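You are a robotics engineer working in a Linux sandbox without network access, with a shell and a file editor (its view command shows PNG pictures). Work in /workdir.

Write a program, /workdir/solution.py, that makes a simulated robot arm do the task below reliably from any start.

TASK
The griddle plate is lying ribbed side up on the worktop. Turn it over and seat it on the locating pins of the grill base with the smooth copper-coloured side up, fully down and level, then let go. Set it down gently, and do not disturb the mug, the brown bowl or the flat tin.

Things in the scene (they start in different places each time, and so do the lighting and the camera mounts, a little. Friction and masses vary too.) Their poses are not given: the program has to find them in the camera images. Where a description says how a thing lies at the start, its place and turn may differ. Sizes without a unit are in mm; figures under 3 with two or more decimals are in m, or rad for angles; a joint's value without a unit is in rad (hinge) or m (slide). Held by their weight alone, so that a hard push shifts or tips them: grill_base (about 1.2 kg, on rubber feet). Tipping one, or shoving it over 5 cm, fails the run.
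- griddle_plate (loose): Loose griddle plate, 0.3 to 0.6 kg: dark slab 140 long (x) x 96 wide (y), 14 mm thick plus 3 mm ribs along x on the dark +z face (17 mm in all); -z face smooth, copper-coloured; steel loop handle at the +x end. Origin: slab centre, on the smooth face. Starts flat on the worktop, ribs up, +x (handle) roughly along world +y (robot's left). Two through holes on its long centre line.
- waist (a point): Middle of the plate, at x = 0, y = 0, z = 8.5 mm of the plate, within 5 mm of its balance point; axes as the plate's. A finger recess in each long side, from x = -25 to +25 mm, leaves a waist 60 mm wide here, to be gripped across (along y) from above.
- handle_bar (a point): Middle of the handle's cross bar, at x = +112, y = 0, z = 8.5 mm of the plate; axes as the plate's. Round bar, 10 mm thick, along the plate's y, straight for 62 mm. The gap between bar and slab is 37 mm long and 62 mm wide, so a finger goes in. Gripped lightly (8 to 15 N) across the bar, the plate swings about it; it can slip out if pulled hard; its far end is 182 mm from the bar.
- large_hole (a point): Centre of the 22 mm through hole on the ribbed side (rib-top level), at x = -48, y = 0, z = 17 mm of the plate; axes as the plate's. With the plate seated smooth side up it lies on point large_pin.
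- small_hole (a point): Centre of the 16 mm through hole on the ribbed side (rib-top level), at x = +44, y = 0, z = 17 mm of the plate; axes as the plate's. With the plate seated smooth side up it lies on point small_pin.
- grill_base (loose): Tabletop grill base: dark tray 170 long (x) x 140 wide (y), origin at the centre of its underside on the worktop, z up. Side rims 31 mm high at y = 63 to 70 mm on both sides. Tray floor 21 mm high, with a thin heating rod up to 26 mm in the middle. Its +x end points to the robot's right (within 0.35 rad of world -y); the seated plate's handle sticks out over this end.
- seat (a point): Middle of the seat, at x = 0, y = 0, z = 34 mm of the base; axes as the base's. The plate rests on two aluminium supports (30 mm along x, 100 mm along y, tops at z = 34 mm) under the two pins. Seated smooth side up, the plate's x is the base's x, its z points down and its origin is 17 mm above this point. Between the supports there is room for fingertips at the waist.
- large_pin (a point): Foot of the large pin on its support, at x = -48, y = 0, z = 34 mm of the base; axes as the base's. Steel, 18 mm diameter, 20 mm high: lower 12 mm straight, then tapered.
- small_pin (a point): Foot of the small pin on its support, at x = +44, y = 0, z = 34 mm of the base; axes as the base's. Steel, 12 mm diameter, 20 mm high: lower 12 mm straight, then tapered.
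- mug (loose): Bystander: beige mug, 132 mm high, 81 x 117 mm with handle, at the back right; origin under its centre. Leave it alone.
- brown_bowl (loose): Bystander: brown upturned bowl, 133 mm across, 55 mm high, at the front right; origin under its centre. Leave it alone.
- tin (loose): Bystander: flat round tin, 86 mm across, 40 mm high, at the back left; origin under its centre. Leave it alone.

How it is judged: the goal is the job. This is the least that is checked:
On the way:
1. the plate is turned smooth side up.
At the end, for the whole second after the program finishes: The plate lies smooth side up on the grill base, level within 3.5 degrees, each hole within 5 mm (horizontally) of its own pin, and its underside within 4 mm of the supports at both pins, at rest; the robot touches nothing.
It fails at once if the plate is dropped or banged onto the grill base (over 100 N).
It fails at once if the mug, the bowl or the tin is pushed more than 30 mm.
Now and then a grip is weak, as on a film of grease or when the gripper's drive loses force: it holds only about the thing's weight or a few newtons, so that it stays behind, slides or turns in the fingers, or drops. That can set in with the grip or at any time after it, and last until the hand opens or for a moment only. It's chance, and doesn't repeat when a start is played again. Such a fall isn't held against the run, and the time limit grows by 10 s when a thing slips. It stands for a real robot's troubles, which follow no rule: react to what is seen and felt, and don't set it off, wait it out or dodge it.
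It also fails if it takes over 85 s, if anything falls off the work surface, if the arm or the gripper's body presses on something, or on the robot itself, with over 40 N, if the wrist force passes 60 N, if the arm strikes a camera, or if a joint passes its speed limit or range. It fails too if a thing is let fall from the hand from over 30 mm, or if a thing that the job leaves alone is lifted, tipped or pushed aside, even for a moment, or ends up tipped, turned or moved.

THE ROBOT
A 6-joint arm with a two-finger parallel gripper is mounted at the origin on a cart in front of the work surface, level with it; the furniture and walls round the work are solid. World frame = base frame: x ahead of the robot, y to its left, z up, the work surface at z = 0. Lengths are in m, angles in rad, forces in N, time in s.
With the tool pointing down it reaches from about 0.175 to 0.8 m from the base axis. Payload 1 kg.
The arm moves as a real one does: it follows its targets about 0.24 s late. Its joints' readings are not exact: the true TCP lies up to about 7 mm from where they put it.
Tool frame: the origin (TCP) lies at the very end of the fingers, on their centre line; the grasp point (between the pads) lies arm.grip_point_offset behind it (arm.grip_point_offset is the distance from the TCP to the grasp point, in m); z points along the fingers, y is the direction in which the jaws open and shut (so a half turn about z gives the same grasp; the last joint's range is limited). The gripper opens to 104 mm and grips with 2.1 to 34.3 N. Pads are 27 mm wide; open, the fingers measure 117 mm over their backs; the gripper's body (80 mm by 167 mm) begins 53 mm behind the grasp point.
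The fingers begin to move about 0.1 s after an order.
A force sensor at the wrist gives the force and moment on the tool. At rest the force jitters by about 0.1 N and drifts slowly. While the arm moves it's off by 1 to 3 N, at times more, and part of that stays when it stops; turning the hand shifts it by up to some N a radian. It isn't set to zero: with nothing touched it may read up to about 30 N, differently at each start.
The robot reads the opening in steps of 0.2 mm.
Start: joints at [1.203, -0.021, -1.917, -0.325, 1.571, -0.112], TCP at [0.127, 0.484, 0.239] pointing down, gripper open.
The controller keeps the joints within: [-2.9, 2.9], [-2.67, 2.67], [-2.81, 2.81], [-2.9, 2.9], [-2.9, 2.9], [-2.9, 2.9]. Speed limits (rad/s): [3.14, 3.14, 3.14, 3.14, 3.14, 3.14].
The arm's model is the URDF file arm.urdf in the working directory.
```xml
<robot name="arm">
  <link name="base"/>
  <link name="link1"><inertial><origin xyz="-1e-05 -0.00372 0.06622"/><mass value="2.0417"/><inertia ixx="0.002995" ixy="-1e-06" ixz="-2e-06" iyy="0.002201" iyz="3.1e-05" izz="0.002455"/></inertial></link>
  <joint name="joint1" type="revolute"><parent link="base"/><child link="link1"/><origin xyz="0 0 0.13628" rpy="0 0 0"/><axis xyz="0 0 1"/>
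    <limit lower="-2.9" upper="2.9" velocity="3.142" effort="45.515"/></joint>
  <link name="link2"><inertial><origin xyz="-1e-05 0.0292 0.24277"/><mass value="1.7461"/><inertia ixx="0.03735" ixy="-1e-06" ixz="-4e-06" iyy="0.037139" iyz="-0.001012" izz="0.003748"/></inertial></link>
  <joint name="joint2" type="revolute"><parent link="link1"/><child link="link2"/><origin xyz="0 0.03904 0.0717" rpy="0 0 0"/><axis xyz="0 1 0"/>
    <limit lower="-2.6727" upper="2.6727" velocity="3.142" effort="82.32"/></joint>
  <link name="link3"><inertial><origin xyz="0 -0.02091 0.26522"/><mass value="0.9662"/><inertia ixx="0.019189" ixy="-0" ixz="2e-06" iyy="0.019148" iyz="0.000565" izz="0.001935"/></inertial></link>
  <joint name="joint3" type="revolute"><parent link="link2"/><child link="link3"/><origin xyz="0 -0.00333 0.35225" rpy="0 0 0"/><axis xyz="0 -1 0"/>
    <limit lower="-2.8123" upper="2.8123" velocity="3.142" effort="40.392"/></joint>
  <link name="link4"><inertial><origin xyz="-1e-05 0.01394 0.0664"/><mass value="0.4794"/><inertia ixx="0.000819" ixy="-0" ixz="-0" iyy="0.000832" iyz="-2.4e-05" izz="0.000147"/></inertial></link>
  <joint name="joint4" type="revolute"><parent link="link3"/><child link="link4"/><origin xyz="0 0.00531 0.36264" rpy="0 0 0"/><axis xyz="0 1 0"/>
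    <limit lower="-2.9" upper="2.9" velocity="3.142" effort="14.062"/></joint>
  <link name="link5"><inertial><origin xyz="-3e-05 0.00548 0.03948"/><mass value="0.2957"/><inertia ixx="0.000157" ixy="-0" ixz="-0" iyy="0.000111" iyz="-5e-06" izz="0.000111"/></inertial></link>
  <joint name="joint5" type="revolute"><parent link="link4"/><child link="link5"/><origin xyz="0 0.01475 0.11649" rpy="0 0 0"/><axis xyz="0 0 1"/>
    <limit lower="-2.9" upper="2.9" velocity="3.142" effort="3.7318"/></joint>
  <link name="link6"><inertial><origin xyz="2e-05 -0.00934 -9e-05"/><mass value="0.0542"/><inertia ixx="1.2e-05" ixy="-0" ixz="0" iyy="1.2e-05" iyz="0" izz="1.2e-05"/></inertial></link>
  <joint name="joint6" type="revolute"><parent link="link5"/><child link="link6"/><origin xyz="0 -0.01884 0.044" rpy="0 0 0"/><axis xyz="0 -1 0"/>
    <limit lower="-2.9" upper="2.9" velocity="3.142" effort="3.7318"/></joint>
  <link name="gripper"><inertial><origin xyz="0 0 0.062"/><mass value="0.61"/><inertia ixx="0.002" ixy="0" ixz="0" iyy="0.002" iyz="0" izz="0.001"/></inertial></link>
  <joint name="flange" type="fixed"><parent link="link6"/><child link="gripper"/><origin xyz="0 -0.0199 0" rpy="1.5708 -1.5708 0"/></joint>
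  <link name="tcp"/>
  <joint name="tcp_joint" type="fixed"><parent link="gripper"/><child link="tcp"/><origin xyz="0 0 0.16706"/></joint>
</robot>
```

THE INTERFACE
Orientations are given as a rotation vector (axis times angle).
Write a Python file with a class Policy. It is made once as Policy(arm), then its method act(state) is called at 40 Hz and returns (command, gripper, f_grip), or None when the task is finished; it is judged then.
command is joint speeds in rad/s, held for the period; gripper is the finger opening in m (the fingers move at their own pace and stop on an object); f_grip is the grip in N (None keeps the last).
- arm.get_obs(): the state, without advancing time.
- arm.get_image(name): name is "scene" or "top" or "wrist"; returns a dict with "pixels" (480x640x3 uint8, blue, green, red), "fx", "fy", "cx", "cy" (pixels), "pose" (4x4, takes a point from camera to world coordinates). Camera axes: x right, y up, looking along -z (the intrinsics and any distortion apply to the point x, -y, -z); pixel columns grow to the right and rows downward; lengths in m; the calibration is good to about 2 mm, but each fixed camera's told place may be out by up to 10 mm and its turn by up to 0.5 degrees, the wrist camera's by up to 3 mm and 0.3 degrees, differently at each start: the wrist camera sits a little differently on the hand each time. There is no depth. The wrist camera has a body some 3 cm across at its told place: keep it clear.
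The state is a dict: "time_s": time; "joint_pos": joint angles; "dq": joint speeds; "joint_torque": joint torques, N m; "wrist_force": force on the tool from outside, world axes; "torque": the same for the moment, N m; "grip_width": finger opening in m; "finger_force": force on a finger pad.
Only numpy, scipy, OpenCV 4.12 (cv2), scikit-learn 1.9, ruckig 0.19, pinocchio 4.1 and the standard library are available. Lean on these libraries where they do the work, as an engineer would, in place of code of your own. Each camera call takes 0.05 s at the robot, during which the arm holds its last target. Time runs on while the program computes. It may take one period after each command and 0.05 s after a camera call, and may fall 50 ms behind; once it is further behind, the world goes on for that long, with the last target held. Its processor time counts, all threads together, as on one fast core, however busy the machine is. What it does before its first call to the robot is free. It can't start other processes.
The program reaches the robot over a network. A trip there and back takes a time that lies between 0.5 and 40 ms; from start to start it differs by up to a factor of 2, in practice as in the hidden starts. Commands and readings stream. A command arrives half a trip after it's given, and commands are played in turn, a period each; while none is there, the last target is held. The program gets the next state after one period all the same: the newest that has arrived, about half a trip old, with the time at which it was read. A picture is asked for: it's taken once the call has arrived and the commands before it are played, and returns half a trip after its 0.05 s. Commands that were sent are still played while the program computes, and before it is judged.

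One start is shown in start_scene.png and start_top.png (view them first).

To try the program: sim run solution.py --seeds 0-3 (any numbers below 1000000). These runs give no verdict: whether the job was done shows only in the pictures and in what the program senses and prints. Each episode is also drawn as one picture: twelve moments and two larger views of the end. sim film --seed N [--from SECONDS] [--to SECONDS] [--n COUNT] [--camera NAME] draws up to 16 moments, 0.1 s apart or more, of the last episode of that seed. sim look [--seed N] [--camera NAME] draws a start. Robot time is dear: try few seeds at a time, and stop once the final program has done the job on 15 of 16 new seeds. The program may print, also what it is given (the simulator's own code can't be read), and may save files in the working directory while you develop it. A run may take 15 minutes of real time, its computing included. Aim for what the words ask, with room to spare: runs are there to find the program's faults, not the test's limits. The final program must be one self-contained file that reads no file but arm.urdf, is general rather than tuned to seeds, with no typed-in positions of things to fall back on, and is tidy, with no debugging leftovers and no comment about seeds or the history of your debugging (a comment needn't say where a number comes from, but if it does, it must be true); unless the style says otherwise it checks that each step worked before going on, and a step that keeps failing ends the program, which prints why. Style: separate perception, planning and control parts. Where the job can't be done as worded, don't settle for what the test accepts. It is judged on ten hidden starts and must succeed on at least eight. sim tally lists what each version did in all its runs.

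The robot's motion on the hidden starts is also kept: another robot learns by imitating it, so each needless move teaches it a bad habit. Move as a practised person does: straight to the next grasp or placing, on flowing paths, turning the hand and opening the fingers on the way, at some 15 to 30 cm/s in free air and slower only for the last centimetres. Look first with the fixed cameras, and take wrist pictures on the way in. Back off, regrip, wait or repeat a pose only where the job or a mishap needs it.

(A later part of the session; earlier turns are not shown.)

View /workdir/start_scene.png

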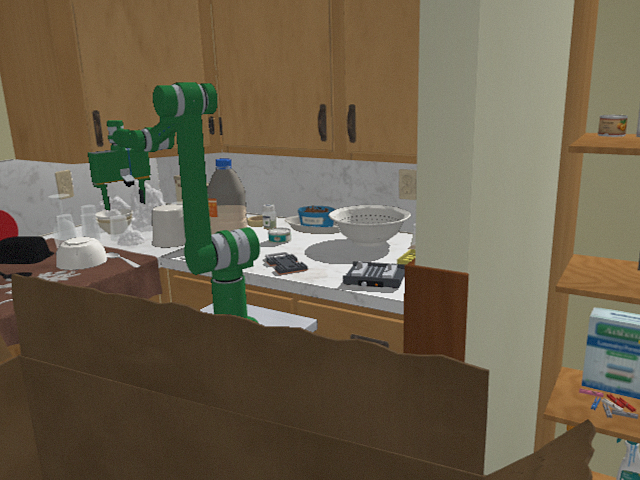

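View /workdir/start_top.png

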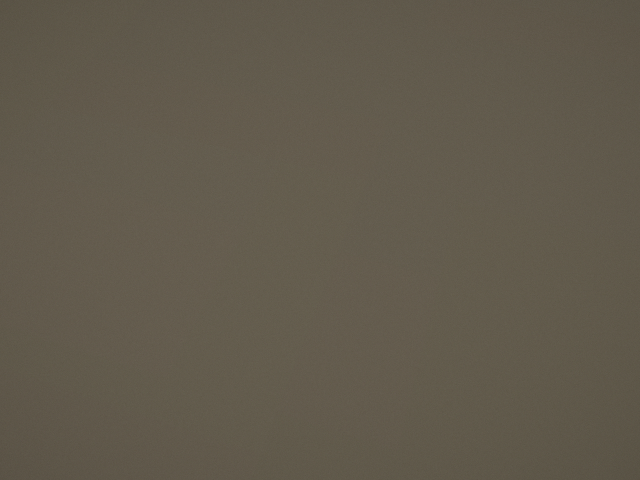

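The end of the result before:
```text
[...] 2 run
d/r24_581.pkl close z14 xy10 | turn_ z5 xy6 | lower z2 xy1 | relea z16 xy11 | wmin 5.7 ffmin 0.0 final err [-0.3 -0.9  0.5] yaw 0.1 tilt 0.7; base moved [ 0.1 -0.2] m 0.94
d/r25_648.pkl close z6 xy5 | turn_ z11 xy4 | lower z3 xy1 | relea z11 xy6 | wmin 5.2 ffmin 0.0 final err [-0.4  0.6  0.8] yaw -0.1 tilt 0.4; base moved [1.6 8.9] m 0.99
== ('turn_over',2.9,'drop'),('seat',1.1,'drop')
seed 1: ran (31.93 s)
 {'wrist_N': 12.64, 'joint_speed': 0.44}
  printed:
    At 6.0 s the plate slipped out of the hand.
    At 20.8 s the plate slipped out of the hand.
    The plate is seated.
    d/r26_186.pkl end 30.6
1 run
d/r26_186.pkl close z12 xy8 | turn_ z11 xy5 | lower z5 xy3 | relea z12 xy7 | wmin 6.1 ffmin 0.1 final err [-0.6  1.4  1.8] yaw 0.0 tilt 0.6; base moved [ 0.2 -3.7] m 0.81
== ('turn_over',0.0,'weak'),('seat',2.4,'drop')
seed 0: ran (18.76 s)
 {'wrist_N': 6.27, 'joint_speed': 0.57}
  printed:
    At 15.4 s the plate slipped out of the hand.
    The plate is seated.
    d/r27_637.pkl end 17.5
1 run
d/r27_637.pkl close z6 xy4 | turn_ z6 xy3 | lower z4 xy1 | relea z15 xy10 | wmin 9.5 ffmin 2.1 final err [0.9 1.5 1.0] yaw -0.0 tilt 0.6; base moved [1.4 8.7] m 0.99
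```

```bash
cd /workdir; python3 show.py d/r26_186.pkl 4.5 6.3 2 | grep -v wrist; python3 show.py d/r24_581.pkl 10 24 4 | grep -v "recover\|release" | cut -c1-150 | head -110;  python3 show.py d/r24_581.pkl d/r25_648.pkl | grep -v "m 0.[0-3]" | tail -45|cut -c1-150
```

View /workdir/t.png

```text
d/r26_186.pkl
  0  0.00 scene               ribs     514.1  -134.9  -1.2 yaw   90.43 tilt  0.02  0.05 m 0.72 s 1.00 moved [ 8.1  5.1 -1.2]
  0  0.00 scene               base     590.6   292.6   0.0 yaw  -71.77 tilt -0.05 -0.03 m 0.89 s 0.58 moved [-3.4  4.6  0.0]
take_bar   4.50 [498.0 -24.3  24.3] [ 1.4 -0.3 -2.1] v   0 dr [ 2.2 -0.8  2.0] F [0.0 0.0 0.0] w 30.0 0.0
take_bar   4.55 [497.8 -24.3  18.4] [ 1.4 -0.3 -1.6] v 117 dr [ 2.1 -0.8  2.0] F [ 1.6 -0.7 -0.1] w 30.0 0.0
take_bar   4.60 [497.6 -24.3  13.7] [ 1.4 -0.3 -1.2] v  96 dr [ 1.9 -0.8  1.9] F [ 0.8 -1.3 -0.2] w 30.0 0.0
take_bar   4.65 [497.5 -24.3   9.9] [ 1.4 -0.3 -0.9] v  75 dr [ 1.8 -0.8  1.9] F [ 0.9 -1.7 -0.6] w 30.0 0.0
take_bar   4.70 [497.4 -24.3   7.1] [ 1.4 -0.3 -0.7] v  57 dr [ 1.7 -0.7  1.9] F [ 0.5 -1.7 -1.7] w 30.0 0.0
take_bar   4.75 [497.3 -24.2   4.9] [ 1.4 -0.4 -0.5] v  43 dr [ 1.7 -0.7  1.9] F [ 0.3 -0.6 -0.6] w 30.0 0.0
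take_bar   4.80 [497.3 -24.2   3.2] [ 1.4 -0.4 -0.4] v  34 dr [ 1.7 -0.7  1.9] F [ 0.0 -0.7 -0.5] w 30.0 0.0
take_bar   4.85 [497.3 -24.2   1.9] [ 1.4 -0.4 -0.3] v  27 dr [ 1.6 -0.6  1.8] F [ 0.4 -0.6 -0.6] w 30.0 0.0
take_bar   4.90 [497.2 -24.2   0.8] [ 1.4 -0.4 -0.3] v  22 dr [ 1.6 -0.6  1.8] F [-0.2 -0.8 -0.6] w 30.0 0.0
take_bar   4.95 [497.2 -24.1  -0.2] [ 1.4 -0.4 -0.2] v  19 dr [ 1.6 -0.6  1.8] F [-0.4 -1.4 -0.9] w 30.0 0.0
take_bar   5.00 [497.2 -24.1  -1.0] [ 1.4 -0.4 -0.2] v  17 dr [ 1.5 -0.6  1.8] F [-0.4 -1.3 -0.5] w 30.0 0.0
take_bar   5.05 [497.1 -24.1  -1.8] [ 1.4 -0.4 -0.2] v  15 dr [ 1.5 -0.6  1.7] F [-0.5 -0.9 -0.8] w 30.0 0.0
take_bar   5.10 [497.1 -24.1  -2.5] [ 1.4 -0.4 -0.2] v  15 dr [ 1.5 -0.6  1.7] F [-0.1 -0.5 -1.0] w 30.0 0.0
close_on   5.15 [497.1 -24.1  -3.2] [ 1.5 -0.4 -0.2] v  13 dr [ 1.5 -0.5  1.7] F [-0.9 -0.9  1.6] w 30.0 1.2
close_on   5.20 [497.3 -24.1  -3.3] [ 1.8 -0.5 -0.2] v   5 dr [ 1.7 -0.5  2.2] F [-6.1 -0.4  8.3] w 30.0 4.5
close_on   5.25 [497.4 -24.1  -3.4] [ 1.8 -0.5 -0.2] v   1 dr [ 1.8 -0.5  2.7] F [-8.8 -0.3 11.6] w 30.0 6.3
close_on   5.30 [497.9 -22.3  -3.2] [ 1.8 -0.6 -0.0] v  38 dr [2.2 1.3 2.9] F [ 0.2 -0.3  2.4] w 23.8 1.4
close_on   5.35 [497.7 -23.1  -3.2] [ 1.6 -0.5 -0.4] v  17 dr [2.0 0.5 2.5] F [-0.3 -3.5  2.8] w 12.3 3.4
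close_on   5.40 [497.6 -23.6  -3.2] [ 1.6 -0.6  0.0] v  11 dr [ 2.0 -0.1  2.0] F [-0.8  0.2  3.6] w 9.5 13.3
close_on   5.45 [497.5 -23.7  -3.2] [ 1.6 -0.5 -0.3] v   3 dr [ 1.9 -0.1  1.6] F [ 2.6 -1.4  0.3] w 9.5 13.1
turn_over  5.50 [497.3 -23.6  -3.2] [ 1.6 -0.4 -0.3] v   4 dr [ 1.7 -0.1  1.2] F [ 2.3 -1.6  0.4] w 9.5 12.9
turn_over  5.55 [497.1 -23.6  -3.2] [ 1.7 -0.4 -0.1] v   3 dr [ 1.5 -0.1  1.0] F [ 2.2 -1.2  0.3] w 9.5 12.5
turn_over  5.60 [496.9 -23.6  -3.2] [ 1.6 -0.3 -0.0] v   5 dr [ 1.3 -0.1  0.8] F [ 1.2 -0.3 -0.1] w 9.5 12.5
turn_over  5.65 [496.7 -23.6  -3.2] [ 1.6 -0.3 -0.1] v   5 dr [ 1.0 -0.1  0.7] F [ 1.2 -1.1 -1.4] w 9.5 12.4
turn_over  5.70 [496.4 -23.6  -3.2] [ 1.6 -0.2 -0.1] v   6 dr [ 0.7 -0.1  0.4] F [ 0.7 -1.1 -2.3] w 9.5 12.1
turn_over  5.75 [496.0 -23.6  -2.9] [ 1.6 -0.1 -0.0] v  10 dr [ 0.3 -0.1  0.2] F [ 0.5 -0.2 -2.7] w 9.5 12.0
turn_over  5.80 [495.5 -23.6  -2.1] [ 1.6 -0.0  0.1] v  17 dr [-0.1 -0.1 -0.0] F [ 0.2 -1.7 -3.1] w 9.5 12.0
turn_over  5.85 [495.3 -23.5  -0.6] [ 1.6 -0.0  0.7] v  30 dr [-0.3 -0.2 -0.1] F [-0.1 -1.2 -3.4] w 9.5 12.0
turn_over  5.90 [495.1 -23.5   1.8] [1.5 0.0 1.5] v  48 dr [-0.5 -0.5 -0.3] F [-0.6 -0.7 -3.6] w 9.5 12.0
turn_over  5.95 [494.6 -23.6   5.0] [1.4 0.1 2.4] v  65 dr [-1.0 -1.2 -0.5] F [-1.4 -1.4 -3.1] w 9.5 11.9
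release    6.00 [495.4 -23.2  10.3] [ 1.2 -0.1  3.7] v 107 dr [-0.1 -2.2  0.2] F [-1.1 -3.4 -0.1] w 3.6 0.0
release    6.05 [495.3 -20.8  15.5] [ 1.3 -0.1  5.3] v 116 dr [-0.2 -1.7 -0.0] F [ 0.5 -2.3 -0.1] w 1.4 0.0
release    6.10 [495.5 -18.4  21.4] [ 1.3 -0.1  6.9] v 127 dr [ 0.0 -2.0 -0.2] F [-0.4 -0.4 -0.7] w 0.5 0.0
release    6.15 [495.8 -16.3  26.9] [ 1.3 -0.2  8.2] v 117 dr [ 0.4 -2.3 -0.0] F [ 0.5 -0.5 -1.1] w 6.8 0.0
recover    6.20 [495.8 -14.5  31.1] [ 1.3 -0.2  9.3] v  91 dr [ 0.5 -2.4  0.1] F [-0.6 -0.1 -0.5] w 18.2 0.0
recover    6.25 [495.8 -13.0  34.1] [ 1.3 -0.2 10.1] v  67 dr [ 0.5 -2.4  0.3] F [-0.1 -0.2 -0.2] w 25.9 0.0
recover    6.30 [495.7 -11.8  36.3] [ 1.3 -0.2 10.7] v  50 dr [ 0.5 -2.2  0.4] F [ 0.2 -1.1 -1.7] w 28.6 0.0
d/r24_581.pkl
  0  0.00 scene               ribs     456.7  -112.2  -2.8 yaw   81.46 tilt  0.10  0.12 m 0.66 s 1.00 moved [10.7  7.8 -2.8]
  0  0.00 scene               base     506.5   142.8   0.6 yaw -104.06 tilt  0.02 -0.00 m 0.80 s 1.00 moved [0.5 2.8 0.6]
  2  2.02 wrist  find_things  base     512.0   143.9  -5.3 yaw -102.76 tilt  0.13  0.07 m 1.00 s 0.97 moved [ 1.5 -3.0 -5.3]
  3  2.95 wrist  take_bar     ribs     452.4  -116.4  -3.4 yaw   80.30 tilt  0.06 -0.14 m 0.85 s 1.00 moved [-4.3 -0.2 -3.4]
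  5 10.22 wrist  take_bar     ribs     473.1    33.6  15.7 yaw -101.12 tilt -2.26 -15.31 m 0.47 s 0.95 moved [0.5 0.5 1.7]
  7 15.68 wrist  take_bar     ribs     474.6    36.1   7.2 yaw   79.31 tilt -0.88 -2.34 m 0.34 s 0.98 moved [4.7 2.8 8.4]
  9 19.98 wrist  take_bar     ribs     476.6    30.2  11.6 yaw   75.29 tilt  1.92 -14.87 m 0.55 s 1.00 moved [-0.6 -0.2 -0.8]
 10 27.61 wrist  take_waist   copper   446.7   -47.2  -2.9 yaw -104.25 tilt  0.09 -0.12 m 0.93 s 0.98 moved [-1.6 -0.1 -2.9]
 11 30.66 wrist  seat         copper   495.0    91.7  76.8 yaw -103.34 tilt  0.30  0.02 m 1.00 s 0.31 moved [ 1.3 -0.4  0.8]
 11 30.66 wrist  seat         base     511.9   144.1  -3.2 yaw -102.89 tilt  0.16  0.06 m 1.00 s 0.29 moved [ 0.2  0.9 -0.3]
 12 31.21 wrist  seat         copper   513.2   142.9  67.1 yaw -102.92 tilt  0.02  0.15 m 1.00 s 0.31 moved [ 0.0 -0.0  0.0]
 12 31.21 wrist  seat         base     512.0   143.7  -3.1 yaw -103.08 tilt  0.17  0.07 m 0.94 s 0.56 moved [ 0.1 -0.4  0.1]
 13 33.86 wrist  seat         copper   511.4   144.3  31.5 yaw -102.99 tilt  0.70 -0.40 m 0.99 s 0.87 moved [-0.7  0.6  0.5]
take_bar   10.00 [477.6 -41.2 194.8] [-10.3  -0.2   6.5] v   0 dr [ 2.3 -1.7  1.5] F [0.0 0.0 0.0] w 100.1 0.0
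take_bar   10.10 [468.7 -55.5 177.4] [-10.6  -0.2   8.5] v 242 dr [ 2.1 -2.9  1.8] F [0.4 1.2 1.2] w 100.1 0.0
take_bar   10.20 [461.4 -66.7 162.8] [-10.9  -0.2  10.0] v 172 dr [ 1.6 -3.8  1.7] F [-0.6  0.3  1.9] w 100.1 0.0
take_bar   10.36 [455.4 -75.0 145.4] [-11.1  -0.3  11.0] v 107 dr [ 1.1 -3.8  1.7] F [-0.8 -0.4  1.2] w 100.1 0.0
take_bar   10.46 [454.4 -76.5 136.4] [-11.1  -0.4  10.9] v  95 dr [ 1.5 -3.1  2.4] F [-1.5 -0.3  1.6] w 88.3 0.0
take_bar   10.56 [454.0 -77.6 124.4] [-11.2  -0.5  10.3] v 127 dr [ 1.6 -3.5  2.4] F [0.0 1.2 2.0] w 62.0 0.0
take_bar   10.66 [453.8 -77.9 110.3] [-11.2  -0.5   9.3] v 145 dr [ 1.7 -3.6  2.3] F [-0.7  0.3  0.5] w 36.5 0.0
take_bar   10.76 [453.9 -78.0  95.2] [-11.3  -0.4   8.2] v 153 dr [ 1.8 -3.6  2.2] F [ 0.3  0.8 -0.1] w 30.9 0.0
take_bar   10.86 [453.9 -78.0  79.6] [-11.3  -0.4   6.9] v 157 dr [ 1.9 -3.6  2.2] F [0.8 1.4 1.3] w 30.2 0.0
take_bar   10.96 [454.0 -78.0  63.8] [-11.3  -0.4   5.7] v 158 dr [ 2.0 -3.6  2.2] F [-0.5  0.5  1.9] w 30.0 0.0
take_bar   11.06 [454.1 -78.0  47.9] [-11.3  -0.4   4.4] v 159 dr [ 2.1 -3.5  2.2] F [-0.5  1.3  2.7] w 30.0 0.0
take_bar   11.16 [454.1 -77.9  32.1] [-11.3  -0.4   3.1] v 157 dr [ 2.1 -3.5  2.2] F [-0.2  0.9  0.7] w 30.0 0.0
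take_bar   11.26 [453.9 -77.8  17.5] [-11.3  -0.4   2.0] v 141 dr [ 1.9 -3.4  2.2] F [0.2 0.6 1.0] w 30.0 0.0
take_bar   11.36 [453.6 -77.6   5.9] [-11.3  -0.4   1.0] v 106 dr [ 1.7 -3.1  2.2] F [0.0 0.8 2.1] w 30.0 0.0
take_bar   11.46 [453.5 -77.1  -1.6] [-11.3  -0.4   0.4] v  66 dr [ 1.5 -2.7  2.1] F [-0.9  0.1  1.3] w 30.0 0.0
find_falle 13.31 [482.1 -79.8 246.7] [-11.0  -0.3  -0.1] v  37 dr [ 1.0  0.3 -0.1] F [-0.5 -0.0  1.7] w 99.9 0.0
find_falle 13.41 [482.2 -79.7 248.9] [-11.0  -0.3  -0.0] v  19 dr [0.9 0.5 0.4] F [ 0.2 -0.1  1.6] w 100.1 0.0
find_falle 13.51 [482.3 -79.8 250.1] [-11.0  -0.3  -0.1] v  10 dr [0.9 0.4 0.8] F [0.4 0.5 1.3] w 100.1 0.0
find_falle 13.61 [482.3 -80.1 250.8] [-11.1  -0.3  -0.1] v   7 dr [0.9 0.1 1.0] F [0.1 0.3 0.9] w 100.1 0.0
find_falle 13.71 [482.3 -80.4 251.1] [-11.1  -0.3  -0.1] v   4 dr [ 0.9 -0.2  1.2] F [0.2 0.3 1.4] w 100.1 0.0
find_falle 13.81 [482.3 -80.6 251.3] [-11.1  -0.3  -0.1] v   3 dr [ 0.9 -0.4  1.4] F [-0.1  0.1  1.6] w 100.1 0.0
find_falle 13.91 [482.3 -80.7 251.4] [-11.1  -0.4  -0.1] v   1 dr [ 0.9 -0.5  1.4] F [0.3 0.5 1.4] w 100.1 0.0
find_falle 14.01 [482.3 -80.8 251.5] [-11.1  -0.4  -0.1] v   1 dr [ 0.9 -0.6  1.5] F [0.1 0.4 1.6] w 100.1 0.0
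find_falle 14.11 [482.3 -80.8 251.5] [-11.1  -0.4  -0.1] v   0 dr [ 0.9 -0.6  1.5] F [0.1 0.5 1.4] w 100.1 0.0
find_falle 14.21 [482.3 -80.9 251.5] [-11.1  -0.4  -0.1] v   0 dr [ 0.9 -0.6  1.5] F [0.0 0.4 1.5] w 100.1 0.0
find_falle 14.31 [482.3 -80.9 251.5] [-11.1  -0.4  -0.1] v   0 dr [ 0.9 -0.6  1.5] F [0.2 0.5 1.4] w 100.1 0.0
take_bar   14.41 [482.3 -80.9 251.5] [-11.1  -0.4  -0.1] v   0 dr [ 0.9 -0.6  1.5] F [0.2 0.4 1.4] w 100.1 0.0
take_bar   14.51 [482.3 -80.9 251.5] [-11.1  -0.4  -0.1] v   0 dr [ 0.9 -0.7  1.6] F [0.2 0.7 1.4] w 100.1 0.0
take_bar   14.61 [482.3 -81.0 251.6] [-11.2  -0.4  -0.2] v   2 dr [ 0.8 -1.6  1.9] F [0.1 0.3 1.5] w 100.1 0.0
take_bar   14.71 [482.9 -79.2 251.2] [-11.4  -0.6  -0.6] v  43 dr [ 1.3 -3.8  3.3] F [-0.1  0.3  2.0] w 100.1 0.0
take_bar   14.81 [483.3 -68.3 247.2] [-11.2  -0.6  -1.1] v 136 dr [ 1.4 -2.9  3.5] F [ 0.5 -0.5  2.4] w 100.1 0.0
take_bar   14.91 [484.2 -51.2 240.4] [-11.0  -0.6  -2.0] v 199 dr [ 1.8 -2.5  3.7] F [-0.5 -1.1  1.3] w 100.1 0.0
take_bar   15.01 [485.4 -29.4 231.4] [-10.8  -0.5  -3.0] v 249 dr [ 2.3 -1.9  3.7] F [-1.0 -1.4  1.2] w 100.1 0.0
take_bar   15.11 [486.6  -5.4 221.4] [-10.8  -0.5  -4.2] v 262 dr [ 2.7 -1.6  3.6] F [1.1 1.2 3.4] w 100.1 0.0
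take_bar   15.21 [487.7  19.5 210.9] [-10.6  -0.5  -5.6] v 272 dr [ 3.0 -1.6  3.6] F [-1.6  0.8  1.9] w 100.1 0.0
take_bar   15.31 [488.7  44.9 200.2] [-10.4  -0.4  -7.0] v 277 dr [ 3.2 -1.5  3.7] F [-1.0 -0.3  2.0] w 100.1 0.0
take_bar   15.41 [488.4  70.5 188.0] [-10.1  -0.2  -8.4] v 284 dr [ 2.0 -1.5  2.1] F [0.9 2.4 0.9] w 100.1 0.0
take_bar   15.51 [488.7  96.0 177.6] [-9.7 -0.2 -9.7] v 273 dr [ 1.5 -0.2  2.0] F [1.8 0.4 1.4] w 100.1 0.0
take_bar   15.61 [488.8 117.0 168.8] [ -9.5  -0.2 -10.8] v 202 dr [1.0 0.7 2.0] F [0.8 1.0 0.5] w 100.1 0.0
take_bar   15.76 [489.3 135.1 157.5] [ -9.2  -0.3 -11.5] v 128 dr [0.9 0.9 2.1] F [0.1 0.3 1.0] w 100.1 0.0
take_bar   15.86 [490.9 140.1 151.3] [ -9.2  -0.6 -11.4] v  74 dr [2.3 0.7 4.0] F [-0.3  0.2  1.2] w 97.8 0.0
take_bar   15.96 [491.2 142.5 142.2] [ -9.3  -0.5 -10.9] v 101 dr [2.3 0.6 3.4] F [ 0.6 -0.3  1.4] w 75.8 0.0
take_bar   16.06 [492.3 144.4 132.6] [ -9.6  -0.5 -10.0] v  96 dr [2.0 1.0 2.9] F [-1.5  0.2  0.4] w 47.9 0.0
take_bar   16.16 [494.5 145.6 123.0] [-10.0  -0.6  -8.9] v 101 dr [2.2 1.1 2.9] F [0.1 0.9 1.3] w 32.2 0.0
take_bar   16.26 [496.1 146.2 111.3] [-10.4  -0.6  -7.7] v 125 dr [2.4 1.1 2.9] F [0.7 0.5 3.2] w 30.2 0.0
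take_bar   16.36 [497.0 146.5  97.4] [-10.6  -0.6  -6.4] v 144 dr [2.5 1.1 2.7] F [-0.3 -1.0  1.9] w 30.0 0.0
take_bar   16.46 [497.5 146.6  82.3] [-10.6  -0.5  -5.2] v 153 dr [2.6 1.1 2.6] F [-0.5 -0.3  1.9] w 30.0 0.0
take_bar   16.56 [497.8 146.7  66.7] [-10.7  -0.5  -3.9] v 156 dr [2.7 1.0 2.5] F [ 0.7 -0.1  1.9] w 30.0 0.0
find_falle 18.21 [524.8 141.2 245.8] [-10.6  -0.4   0.0] v  59 dr [0.9 0.9 0.8] F [ 1.0 -0.2  2.0] w 99.9 0.0
find_falle 18.31 [525.1 140.7 248.6] [-10.6  -0.3  -0.0] v  23 dr [0.7 0.5 0.8] F [0.6 0.7 2.2] w 100.1 0.0
find_falle 18.41 [525.3 140.3 250.0] [-10.7  -0.3   0.0] v  12 dr [0.8 0.1 1.0] F [0.1 0.2 1.8] w 100.1 0.0
find_falle 18.51 [525.5 140.1 250.7] [-10.7  -0.3   0.0] v   7 dr [ 0.8 -0.1  1.1] F [0.7 0.1 1.7] w 100.1 0.0
find_falle 18.61 [525.6 140.0 251.1] [-10.7  -0.4   0.0] v   4 dr [ 0.9 -0.2  1.3] F [0.4 0.2 1.5] w 100.1 0.0
find_falle 18.71 [525.6 139.9 251.3] [-10.7  -0.4   0.0] v   2 dr [ 1.0 -0.2  1.4] F [0.2 0.3 1.2] w 100.1 0.0
find_falle 18.81 [525.7 139.9 251.4] [-10.7  -0.4   0.0] v   1 dr [ 1.0 -0.2  1.5] F [0.3 0.3 1.4] w 100.1 0.0
find_falle 18.91 [525.7 139.9 251.5] [-10.7  -0.4   0.0] v   1 dr [ 1.0 -0.2  1.5] F [0.5 0.3 1.5] w 100.1 0.0
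find_falle 19.01 [525.7 139.9 251.6] [-10.7  -0.4   0.0] v   0 dr [ 1.0 -0.2  1.6] F [0.3 0.3 1.4] w 100.1 0.0
find_falle 19.11 [525.7 139.9 251.6] [-10.7  -0.4   0.0] v   0 dr [ 1.0 -0.2  1.6] F [0.3 0.3 1.4] w 100.1 0.0
find_falle 19.21 [525.7 139.9 251.6] [-10.7  -0.4   0.0] v   0 dr [ 1.0 -0.2  1.6] F [0.4 0.3 1.4] w 100.1 0.0
take_bar   19.31 [525.7 139.9 251.6] [-10.7  -0.4   0.0] v   0 dr [ 1.0 -0.2  1.6] F [0.4 0.2 1.3] w 100.1 0.0
take_bar   19.41 [525.7 139.9 251.6] [-10.7  -0.4   0.0] v   0 dr [ 1.0 -0.2  1.6] F [0.3 0.3 1.5] w 100.1 0.0
take_bar   19.51 [525.7 139.9 251.6] [-10.7  -0.4   0.0] v   0 dr [ 1.1 -0.2  1.8] F [ 0.5 -0.0  1.3] w 100.1 0.0
take_bar   19.61 [525.9 138.7 251.4] [-11.0  -0.5  -0.3] v  19 dr [ 2.0 -1.1  3.7] F [0.4 0.6 2.4] w 100.1 0.0
take_bar   19.71 [523.8 137.3 246.1] [-11.6  -0.6  -1.9] v  82 dr [ 2.3 -1.7  4.3] F [ 0.6 -0.2  2.1] w 100.1 0.0
take_bar   19.81 [519.7 136.5 235.5] [-12.4  -0.4  -4.3] v 120 dr [ 2.0 -1.1  3.6] F [ 3.0 -1.9  3.2] w 100.1 0.0
take_bar   19.91 [515.2 135.3 223.5] [-13.3  -0.3  -7.1] v 130 dr [ 1.9 -0.6  3.3] F [-1.0  0.2  2.0] w 100.1 0.0
take_bar   20.06 [509.8 136.0 206.6] [-14.1  -0.4  -9.9] v 115 dr [1.5 1.9 3.1] F [-0.1  1.2  1.3] w 100.1 0.0
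take_bar   20.16 [508.2 134.7 196.8] [-14.5  -0.4 -10.6] v  94 dr [1.5 1.2 3.2] F [-0.6  0.1  0.8] w 97.8 0.0
take_bar   20.26 [507.5 134.5 185.8] [-14.6  -0.5 -10.5] v 119 dr [1.8 1.3 2.9] F [ 0.4 -0.0  1.4] w 75.8 0.0
take_bar   20.36 [506.9 134.5 171.9] [-14.6  -0.5  -9.8] v 145 dr [1.8 1.4 2.5] F [-0.6  1.0  1.5] w 47.9 0.0
take_bar   20.46 [506.7 134.4 156.7] [-14.6  -0.4  -8.8] v 154 dr [1.9 1.4 2.3] F [ 0.3 -0.8  1.8] w 32.2 0.0
take_bar   20.56 [506.6 134.4 141.0] [-14.6  -0.4  -7.7] v 158 dr [1.9 1.3 2.2] F [1.4 0.1 2.4] w 30.2 0.0
take_bar   20.66 [506.6 134.3 125.1] [-14.6  -0.4  -6.4] v 159 dr [2.0 1.3 2.1] F [ 0.2 -0.9  1.3] w 30.0 0.0
take_bar   20.76 [506.6 134.3 109.2] [-14.6  -0.4  -5.2] v 160 dr [2.1 1.3 2.0] F [-0.8 -0.9  0.8] w 30.0 0.0
take_bar   20.86 [506.6 134.3  93.2] [-14.6  -0.4  -3.9] v 159 dr [2.1 1.2 2.0] F [ 0.4 -0.3  1.7] w 30.0 0.0
take_bar   20.96 [506.5 134.2  77.7] [-14.7  -0.4  -2.7] v 152 dr [2.0 1.1 2.0] F [0.6 0.6 2.1] w 30.0 0.0
take_bar   21.06 [506.3 133.7  64.3] [-14.7  -0.4  -1.6] v 126 dr [1.8 0.7 1.9] F [-0.7  0.3  0.5] w 30.0 0.0
take_bar   21.16 [506.3 132.5  54.8] [-14.8  -0.4  -0.8] v  86 dr [ 1.8 -0.6  1.9] F [0.9 0.5 1.5] w 30.0 0.0
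take_bar   21.26 [506.5 131.6  49.2] [-14.9  -0.4  -0.5] v  49 dr [ 2.0 -1.5  1.9] F [-0.1  0.9  1.3] w 30.0 0.0
take_bar   21.36 [506.3 132.4  45.8] [-14.8  -0.4  -0.1] v  30 dr [ 1.8 -0.7  2.0] F [-0.2  0.8  1.4] w 30.0 0.0
take_bar   21.46 [506.2 132.6  43.6] [-14.8  -0.4  -0.0] v  21 dr [ 1.7 -0.5  1.9] F [0.2 0.6 2.0] w 30.0 0.0
take_bar   21.56 [506.1 132.7  41.9] [-14.7  -0.4   0.0] v  16 dr [ 1.6 -0.3  1.8] F [-0.1  0.6  1.9] w 30.0 0.0
take_bar   21.66 [506.0 132.8  40.4] [-14.7  -0.4   0.0] v  14 dr [ 1.5 -0.2  1.8] F [-0.2  0.1  1.8] w 30.0 0.0
take_bar   21.76 [506.0 132.8  39.1] [-14.7  -0.4   0.1] v  13 dr [ 1.5 -0.2  1.7] F [0.5 0.4 1.8] w 30.0 0.0
take_bar   21.86 [505.9 132.8  38.1] [-14.7  -0.4   0.0] v   8 dr [ 1.4 -0.3  1.6] F [0.5 0.4 1.7] w 30.0 0.0
close_on   21.96 [505.9 132.7  37.6] [-14.7  -0.4   0.0] v   4 dr [ 1.4 -0.4  1.6] F [-0.0  0.4  1.6] w 30.0 0.0
close_on   22.06 [505.9 132.6  37.4] [-14.7  -0.4   0.0] v   2 dr [ 1.4 -0.4  1.6] F [0.2 0.4 1.5] w 27.9 0.0
close_on   22.16 [506.0 132.6  37.3] [-14.3  -0.4  -0.0] v   2 dr [ 1.5 -0.5  1.7] F [ 1.6 -0.3  0.2] w 10.2 11.9
turn_over  22.26 [506.0 132.6  37.2] [-14.4  -0.4  -0.0] v   0 dr [ 1.5 -0.5  1.6] F [1.2 0.1 1.2] w 10.2 11.8
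turn_over  22.36 [506.0 132.5  37.2] [-14.5  -0.4  -0.0] v   0 dr [ 1.5 -0.5  1.7] F [ 1.3 -0.1  1.1] w 10.2 11.8
turn_over  22.46 [506.0 132.6  37.2] [-14.6  -0.4   0.0] v   0 dr [ 1.5 -0.5  1.5] F [ 1.2 -0.1  1.4] w 10.2 11.8
turn_over  22.56 [505.4 132.8  37.5] [-14.6  -0.2   0.4] v  13 dr [ 1.0 -0.0  0.4] F [1.5 0.2 0.2] w 10.2 11.9
turn_over  22.66 [504.4 132.8  41.1] [-14.6  -0.1   1.5] v  48 dr [ 0.0  0.5 -0.2] F [ 1.2 -0.1  0.8] w 10.2 11.8
turn_over  22.76 [504.1 132.2  49.3] [-14.6  -0.1   3.8] v  92 dr [-0.0  0.6 -0.3] F [ 1.7  1.1 -0.4] w 10.0 11.7
turn_over  22.86 [504.3 130.6  60.8] [-14.8  -0.0   7.3] v 123 dr [ 0.2 -0.7 -0.7] F [ 0.8 -1.3 -1.0] w 9.8 11.8
turn_over  22.96 [504.2 131.1  74.2] [-14.9   0.1  11.6] v 138 dr [ 0.1 -0.6 -1.2] F [ 0.1 -1.1  1.6] w 9.5 11.9
  5 10.22 wrist  take_bar     ribs     473.1    33.6  15.7 yaw -101.12 tilt -2.26 -15.31 m 0.47 s 0.95 moved [0.5 0.5 1.7]
  6 13.18 wrist  recover      base     510.3   147.5  -3.4 yaw -102.89 tilt  0.14  0.04 m 0.85 s 0.16 moved [-0.5  0.4 -0.2]
  6 13.18 wrist  recover      ribs     469.9    33.2  -1.2 yaw   80.81 tilt  6.45  0.65 m 0.48 s 0.92 moved [-0.1  0.7 -1.2]
  6 13.18 wrist  recover      base     510.3   147.5  -3.4 yaw -102.89 tilt  0.14  0.04 m 0.85 s 0.16 moved [-0.5  0.4 -0.2]
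  8 18.13 wrist  recover      base     511.7   145.2  -2.9 yaw -102.82 tilt  0.16  0.07 m 0.86 s 0.75 moved [-0.6 -0.3  0.5]
  8 18.13 wrist  recover      ribs     477.0    30.3  12.0 yaw   75.19 tilt  2.08 -15.08 m 0.50 s 0.98 moved [ 3.0  0.8 12.0]
  8 18.13 wrist  recover      base     511.7   145.2  -2.9 yaw -102.82 tilt  0.16  0.07 m 0.86 s 0.75 moved [-0.6 -0.3  0.5]
  9 19.98 wrist  take_bar     ribs     476.6    30.2  11.6 yaw   75.29 tilt  1.92 -14.87 m 0.55 s 1.00 moved [-0.6 -0.2 -0.8]
 10 27.61 wrist  take_waist   copper   446.7   -47.2  -2.9 yaw -104.25 tilt  0.09 -0.12 m 0.93 s 0.98 moved [-1.6 -0.1 -2.9]
 11 30.66 wrist  seat         copper   495.0    91.7  76.8 yaw -103.34 tilt  0.30  0.02 m 1.00 s 0.31 moved [ 1.3 -0.4  0.8]
 11 30.66 wrist  seat         base     511.9   144.1  -3.2 yaw -102.89 tilt  0.16  0.06 m 1.00 s 0.29 moved [ 0.2  0.9 -0.3]
 12 31.21 wrist  seat         copper   513.2   142.9  67.1 yaw -102.92 tilt  0.02  0.15 m 1.00 s 0.31 moved [ 0.0 -0.0  0.0]
 12 31.21 wrist  seat         base     512.0   143.7  -3.1 yaw -103.08 tilt  0.17  0.07 m 0.94 s 0.56 moved [ 0.1 -0.4  0.1]
 13 33.86 wrist  seat         copper   511.4   144.3  31.5 yaw -102.99 tilt  0.70 -0.40 m 0.99 s 0.87 moved [-0.7  0.6  0.5]
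d/r25_648.pkl
  0  0.00 scene               ribs     584.3   223.0  -0.1 yaw   65.82 tilt  0.02  0.01 m 0.62 s 1.00 moved [ 6.3  3.0 -0.1]
  0  0.00 scene               base     532.9  -188.8   0.6 yaw  -96.33 tilt -0.04  0.02 m 0.52 s 1.00 moved [-1.1 -0.8  0.6]
  2  2.00 wrist  find_things  base     502.9  -215.2  -2.2 yaw  -96.14 tilt  0.09  0.13 m 0.80 s 0.75 moved [-2.0 -2.5 -2.2]
  3  2.88 wrist  take_bar     ribs     552.8   194.3  -2.2 yaw   65.60 tilt  0.06 -0.01 m 0.90 s 0.97 moved [-3.5 -0.6 -2.2]
  4  8.20 wrist  recover      ribs     559.1   220.0  -3.1 yaw   65.57 tilt  0.42 -0.44 m 0.96 s 0.97 moved [ 0.7  3.0 -3.1]
  4  8.20 wrist  recover      ribs     559.1   220.1  -3.2 yaw   65.57 tilt  0.41 -0.45 m 0.96 s 0.97 moved [-0.0  0.0 -0.0]
  4  8.20 wrist  recover      ribs     559.2   220.0  -2.9 yaw   65.58 tilt  0.02 -0.02 m 0.95 s 0.97 moved [ 0.1 -0.1  0.2]
  5 10.57 wrist  take_bar     ribs     560.9   218.7  -2.5 yaw   65.61 tilt  0.05 -0.02 m 0.93 s 0.99 moved [-2.2 -1.3 -2.5]
  6 13.07 wrist  recover      ribs     560.6   218.4  -3.1 yaw   65.73 tilt  0.85  0.10 m 0.98 s 1.00 moved [0.0 0.0 0.0]
  6 13.07 wrist  recover      ribs     560.8   218.4  -2.8 yaw   65.66 tilt  0.05  0.03 m 0.98 s 1.00 moved [0.1 0.0 0.3]
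  6 13.07 wrist  recover      ribs     560.8   218.4  -2.8 yaw   65.66 tilt  0.05  0.03 m 0.98 s 1.00 moved [0.1 0.0 0.3]
  7 15.07 wrist  take_bar     ribs     561.0   218.5  -2.5 yaw   65.62 tilt  0.05 -0.02 m 0.93 s 1.00 moved [ 0.2  0.1 -2.5]
  8 17.57 wrist  recover      ribs     560.7   218.4  -3.1 yaw   65.72 tilt  0.89  0.03 m 0.98 s 1.00 moved [-1.8 -2.0 -3.1]
  8 17.57 wrist  recover      ribs     560.7   218.4  -3.1 yaw   65.72 tilt  0.90  0.02 m 0.98 s 1.00 moved [-0.0 -0.0 -0.0]
  8 17.57 wrist  recover      ribs     560.8   218.4  -2.8 yaw   65.64 tilt  0.05  0.01 m 0.98 s 1.00 moved [0.2 0.0 0.3]
  9 19.58 wrist  take_bar     ribs     561.0   218.5  -2.5 yaw   65.61 tilt  0.05 -0.01 m 0.92 s 1.00 moved [-3.8  0.1 -2.5]
 10 22.08 wrist  recover      ribs     560.7   218.4  -3.1 yaw   65.73 tilt  0.83  0.05 m 0.98 s 1.00 moved [-13.8   5.8 -38.1]
 10 22.08 wrist  recover      ribs     560.6   218.4  -3.2 yaw   65.73 tilt  0.84  0.05 m 0.98 s 1.00 moved [-1.8 -2.2 -3.2]
 10 22.08 wrist  recover      ribs     560.8   218.4  -2.9 yaw   65.67 tilt  0.04  0.03 m 0.98 s 1.00 moved [0.1 0.0 0.3]
 11 24.08 wrist  take_bar     ribs     561.0   218.5  -2.5 yaw   65.61 tilt  0.05 -0.01 m 0.93 s 1.00 moved [-3.7  0.1 -2.5]
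 12 28.28 wrist  recover      ribs     560.6   218.5  -3.0 yaw   65.96 tilt  0.85  0.03 m 0.98 s 1.00 moved [-5.6 -0.1 -3.0]
 12 28.28 wrist  recover      ribs     560.6   218.5  -3.0 yaw   65.96 tilt  0.86  0.03 m 0.98 s 1.00 moved [-0.0  0.0 -0.0]
 12 28.28 wrist  recover      ribs     560.7   218.5  -2.8 yaw   65.90 tilt  0.05  0.02 m 0.98 s 1.00 moved [0.1 0.0 0.3]
 13 30.28 wrist  take_bar     ribs     560.9   218.7  -2.6 yaw   65.83 tilt  0.05 -0.02 m 0.92 s 1.00 moved [-3.8  0.1 -2.6]
 14 38.11 wrist  take_waist   copper   506.9   105.1  -2.2 yaw -113.16 tilt  0.04 -0.08 m 0.99 s 0.99 moved [-2.0  2.3 -2.2]
 15 41.63 wrist  seat         copper   504.4  -156.9  77.9 yaw  -98.75 tilt  0.47  0.38 m 0.99 s 0.38 moved [ 0.8 -0.3  1.8]
 15 41.63 wrist  seat         base     504.5  -206.5  -2.4 yaw  -96.07 tilt  0.09  0.10 m 1.00 s 0.17 moved [-0.4  0.7 -0.3]
 16 42.21 wrist  seat         copper   505.8  -208.7  68.1 yaw  -96.10 tilt -0.19  0.21 m 0.99 s 0.38 moved [-0.0  0.0  0.1]
 16 42.21 wrist  seat         base     504.4  -206.3  -2.4 yaw  -96.05 tilt  0.09  0.07 m 0.99 s 0.35 moved [-0.1  0.2  0.0]
 17 44.88 wrist  seat         copper   505.2  -205.9  32.4 yaw  -96.19 tilt  0.21 -0.34 m 1.00 s 0.79 moved [0.7 0.4 0.8]
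```

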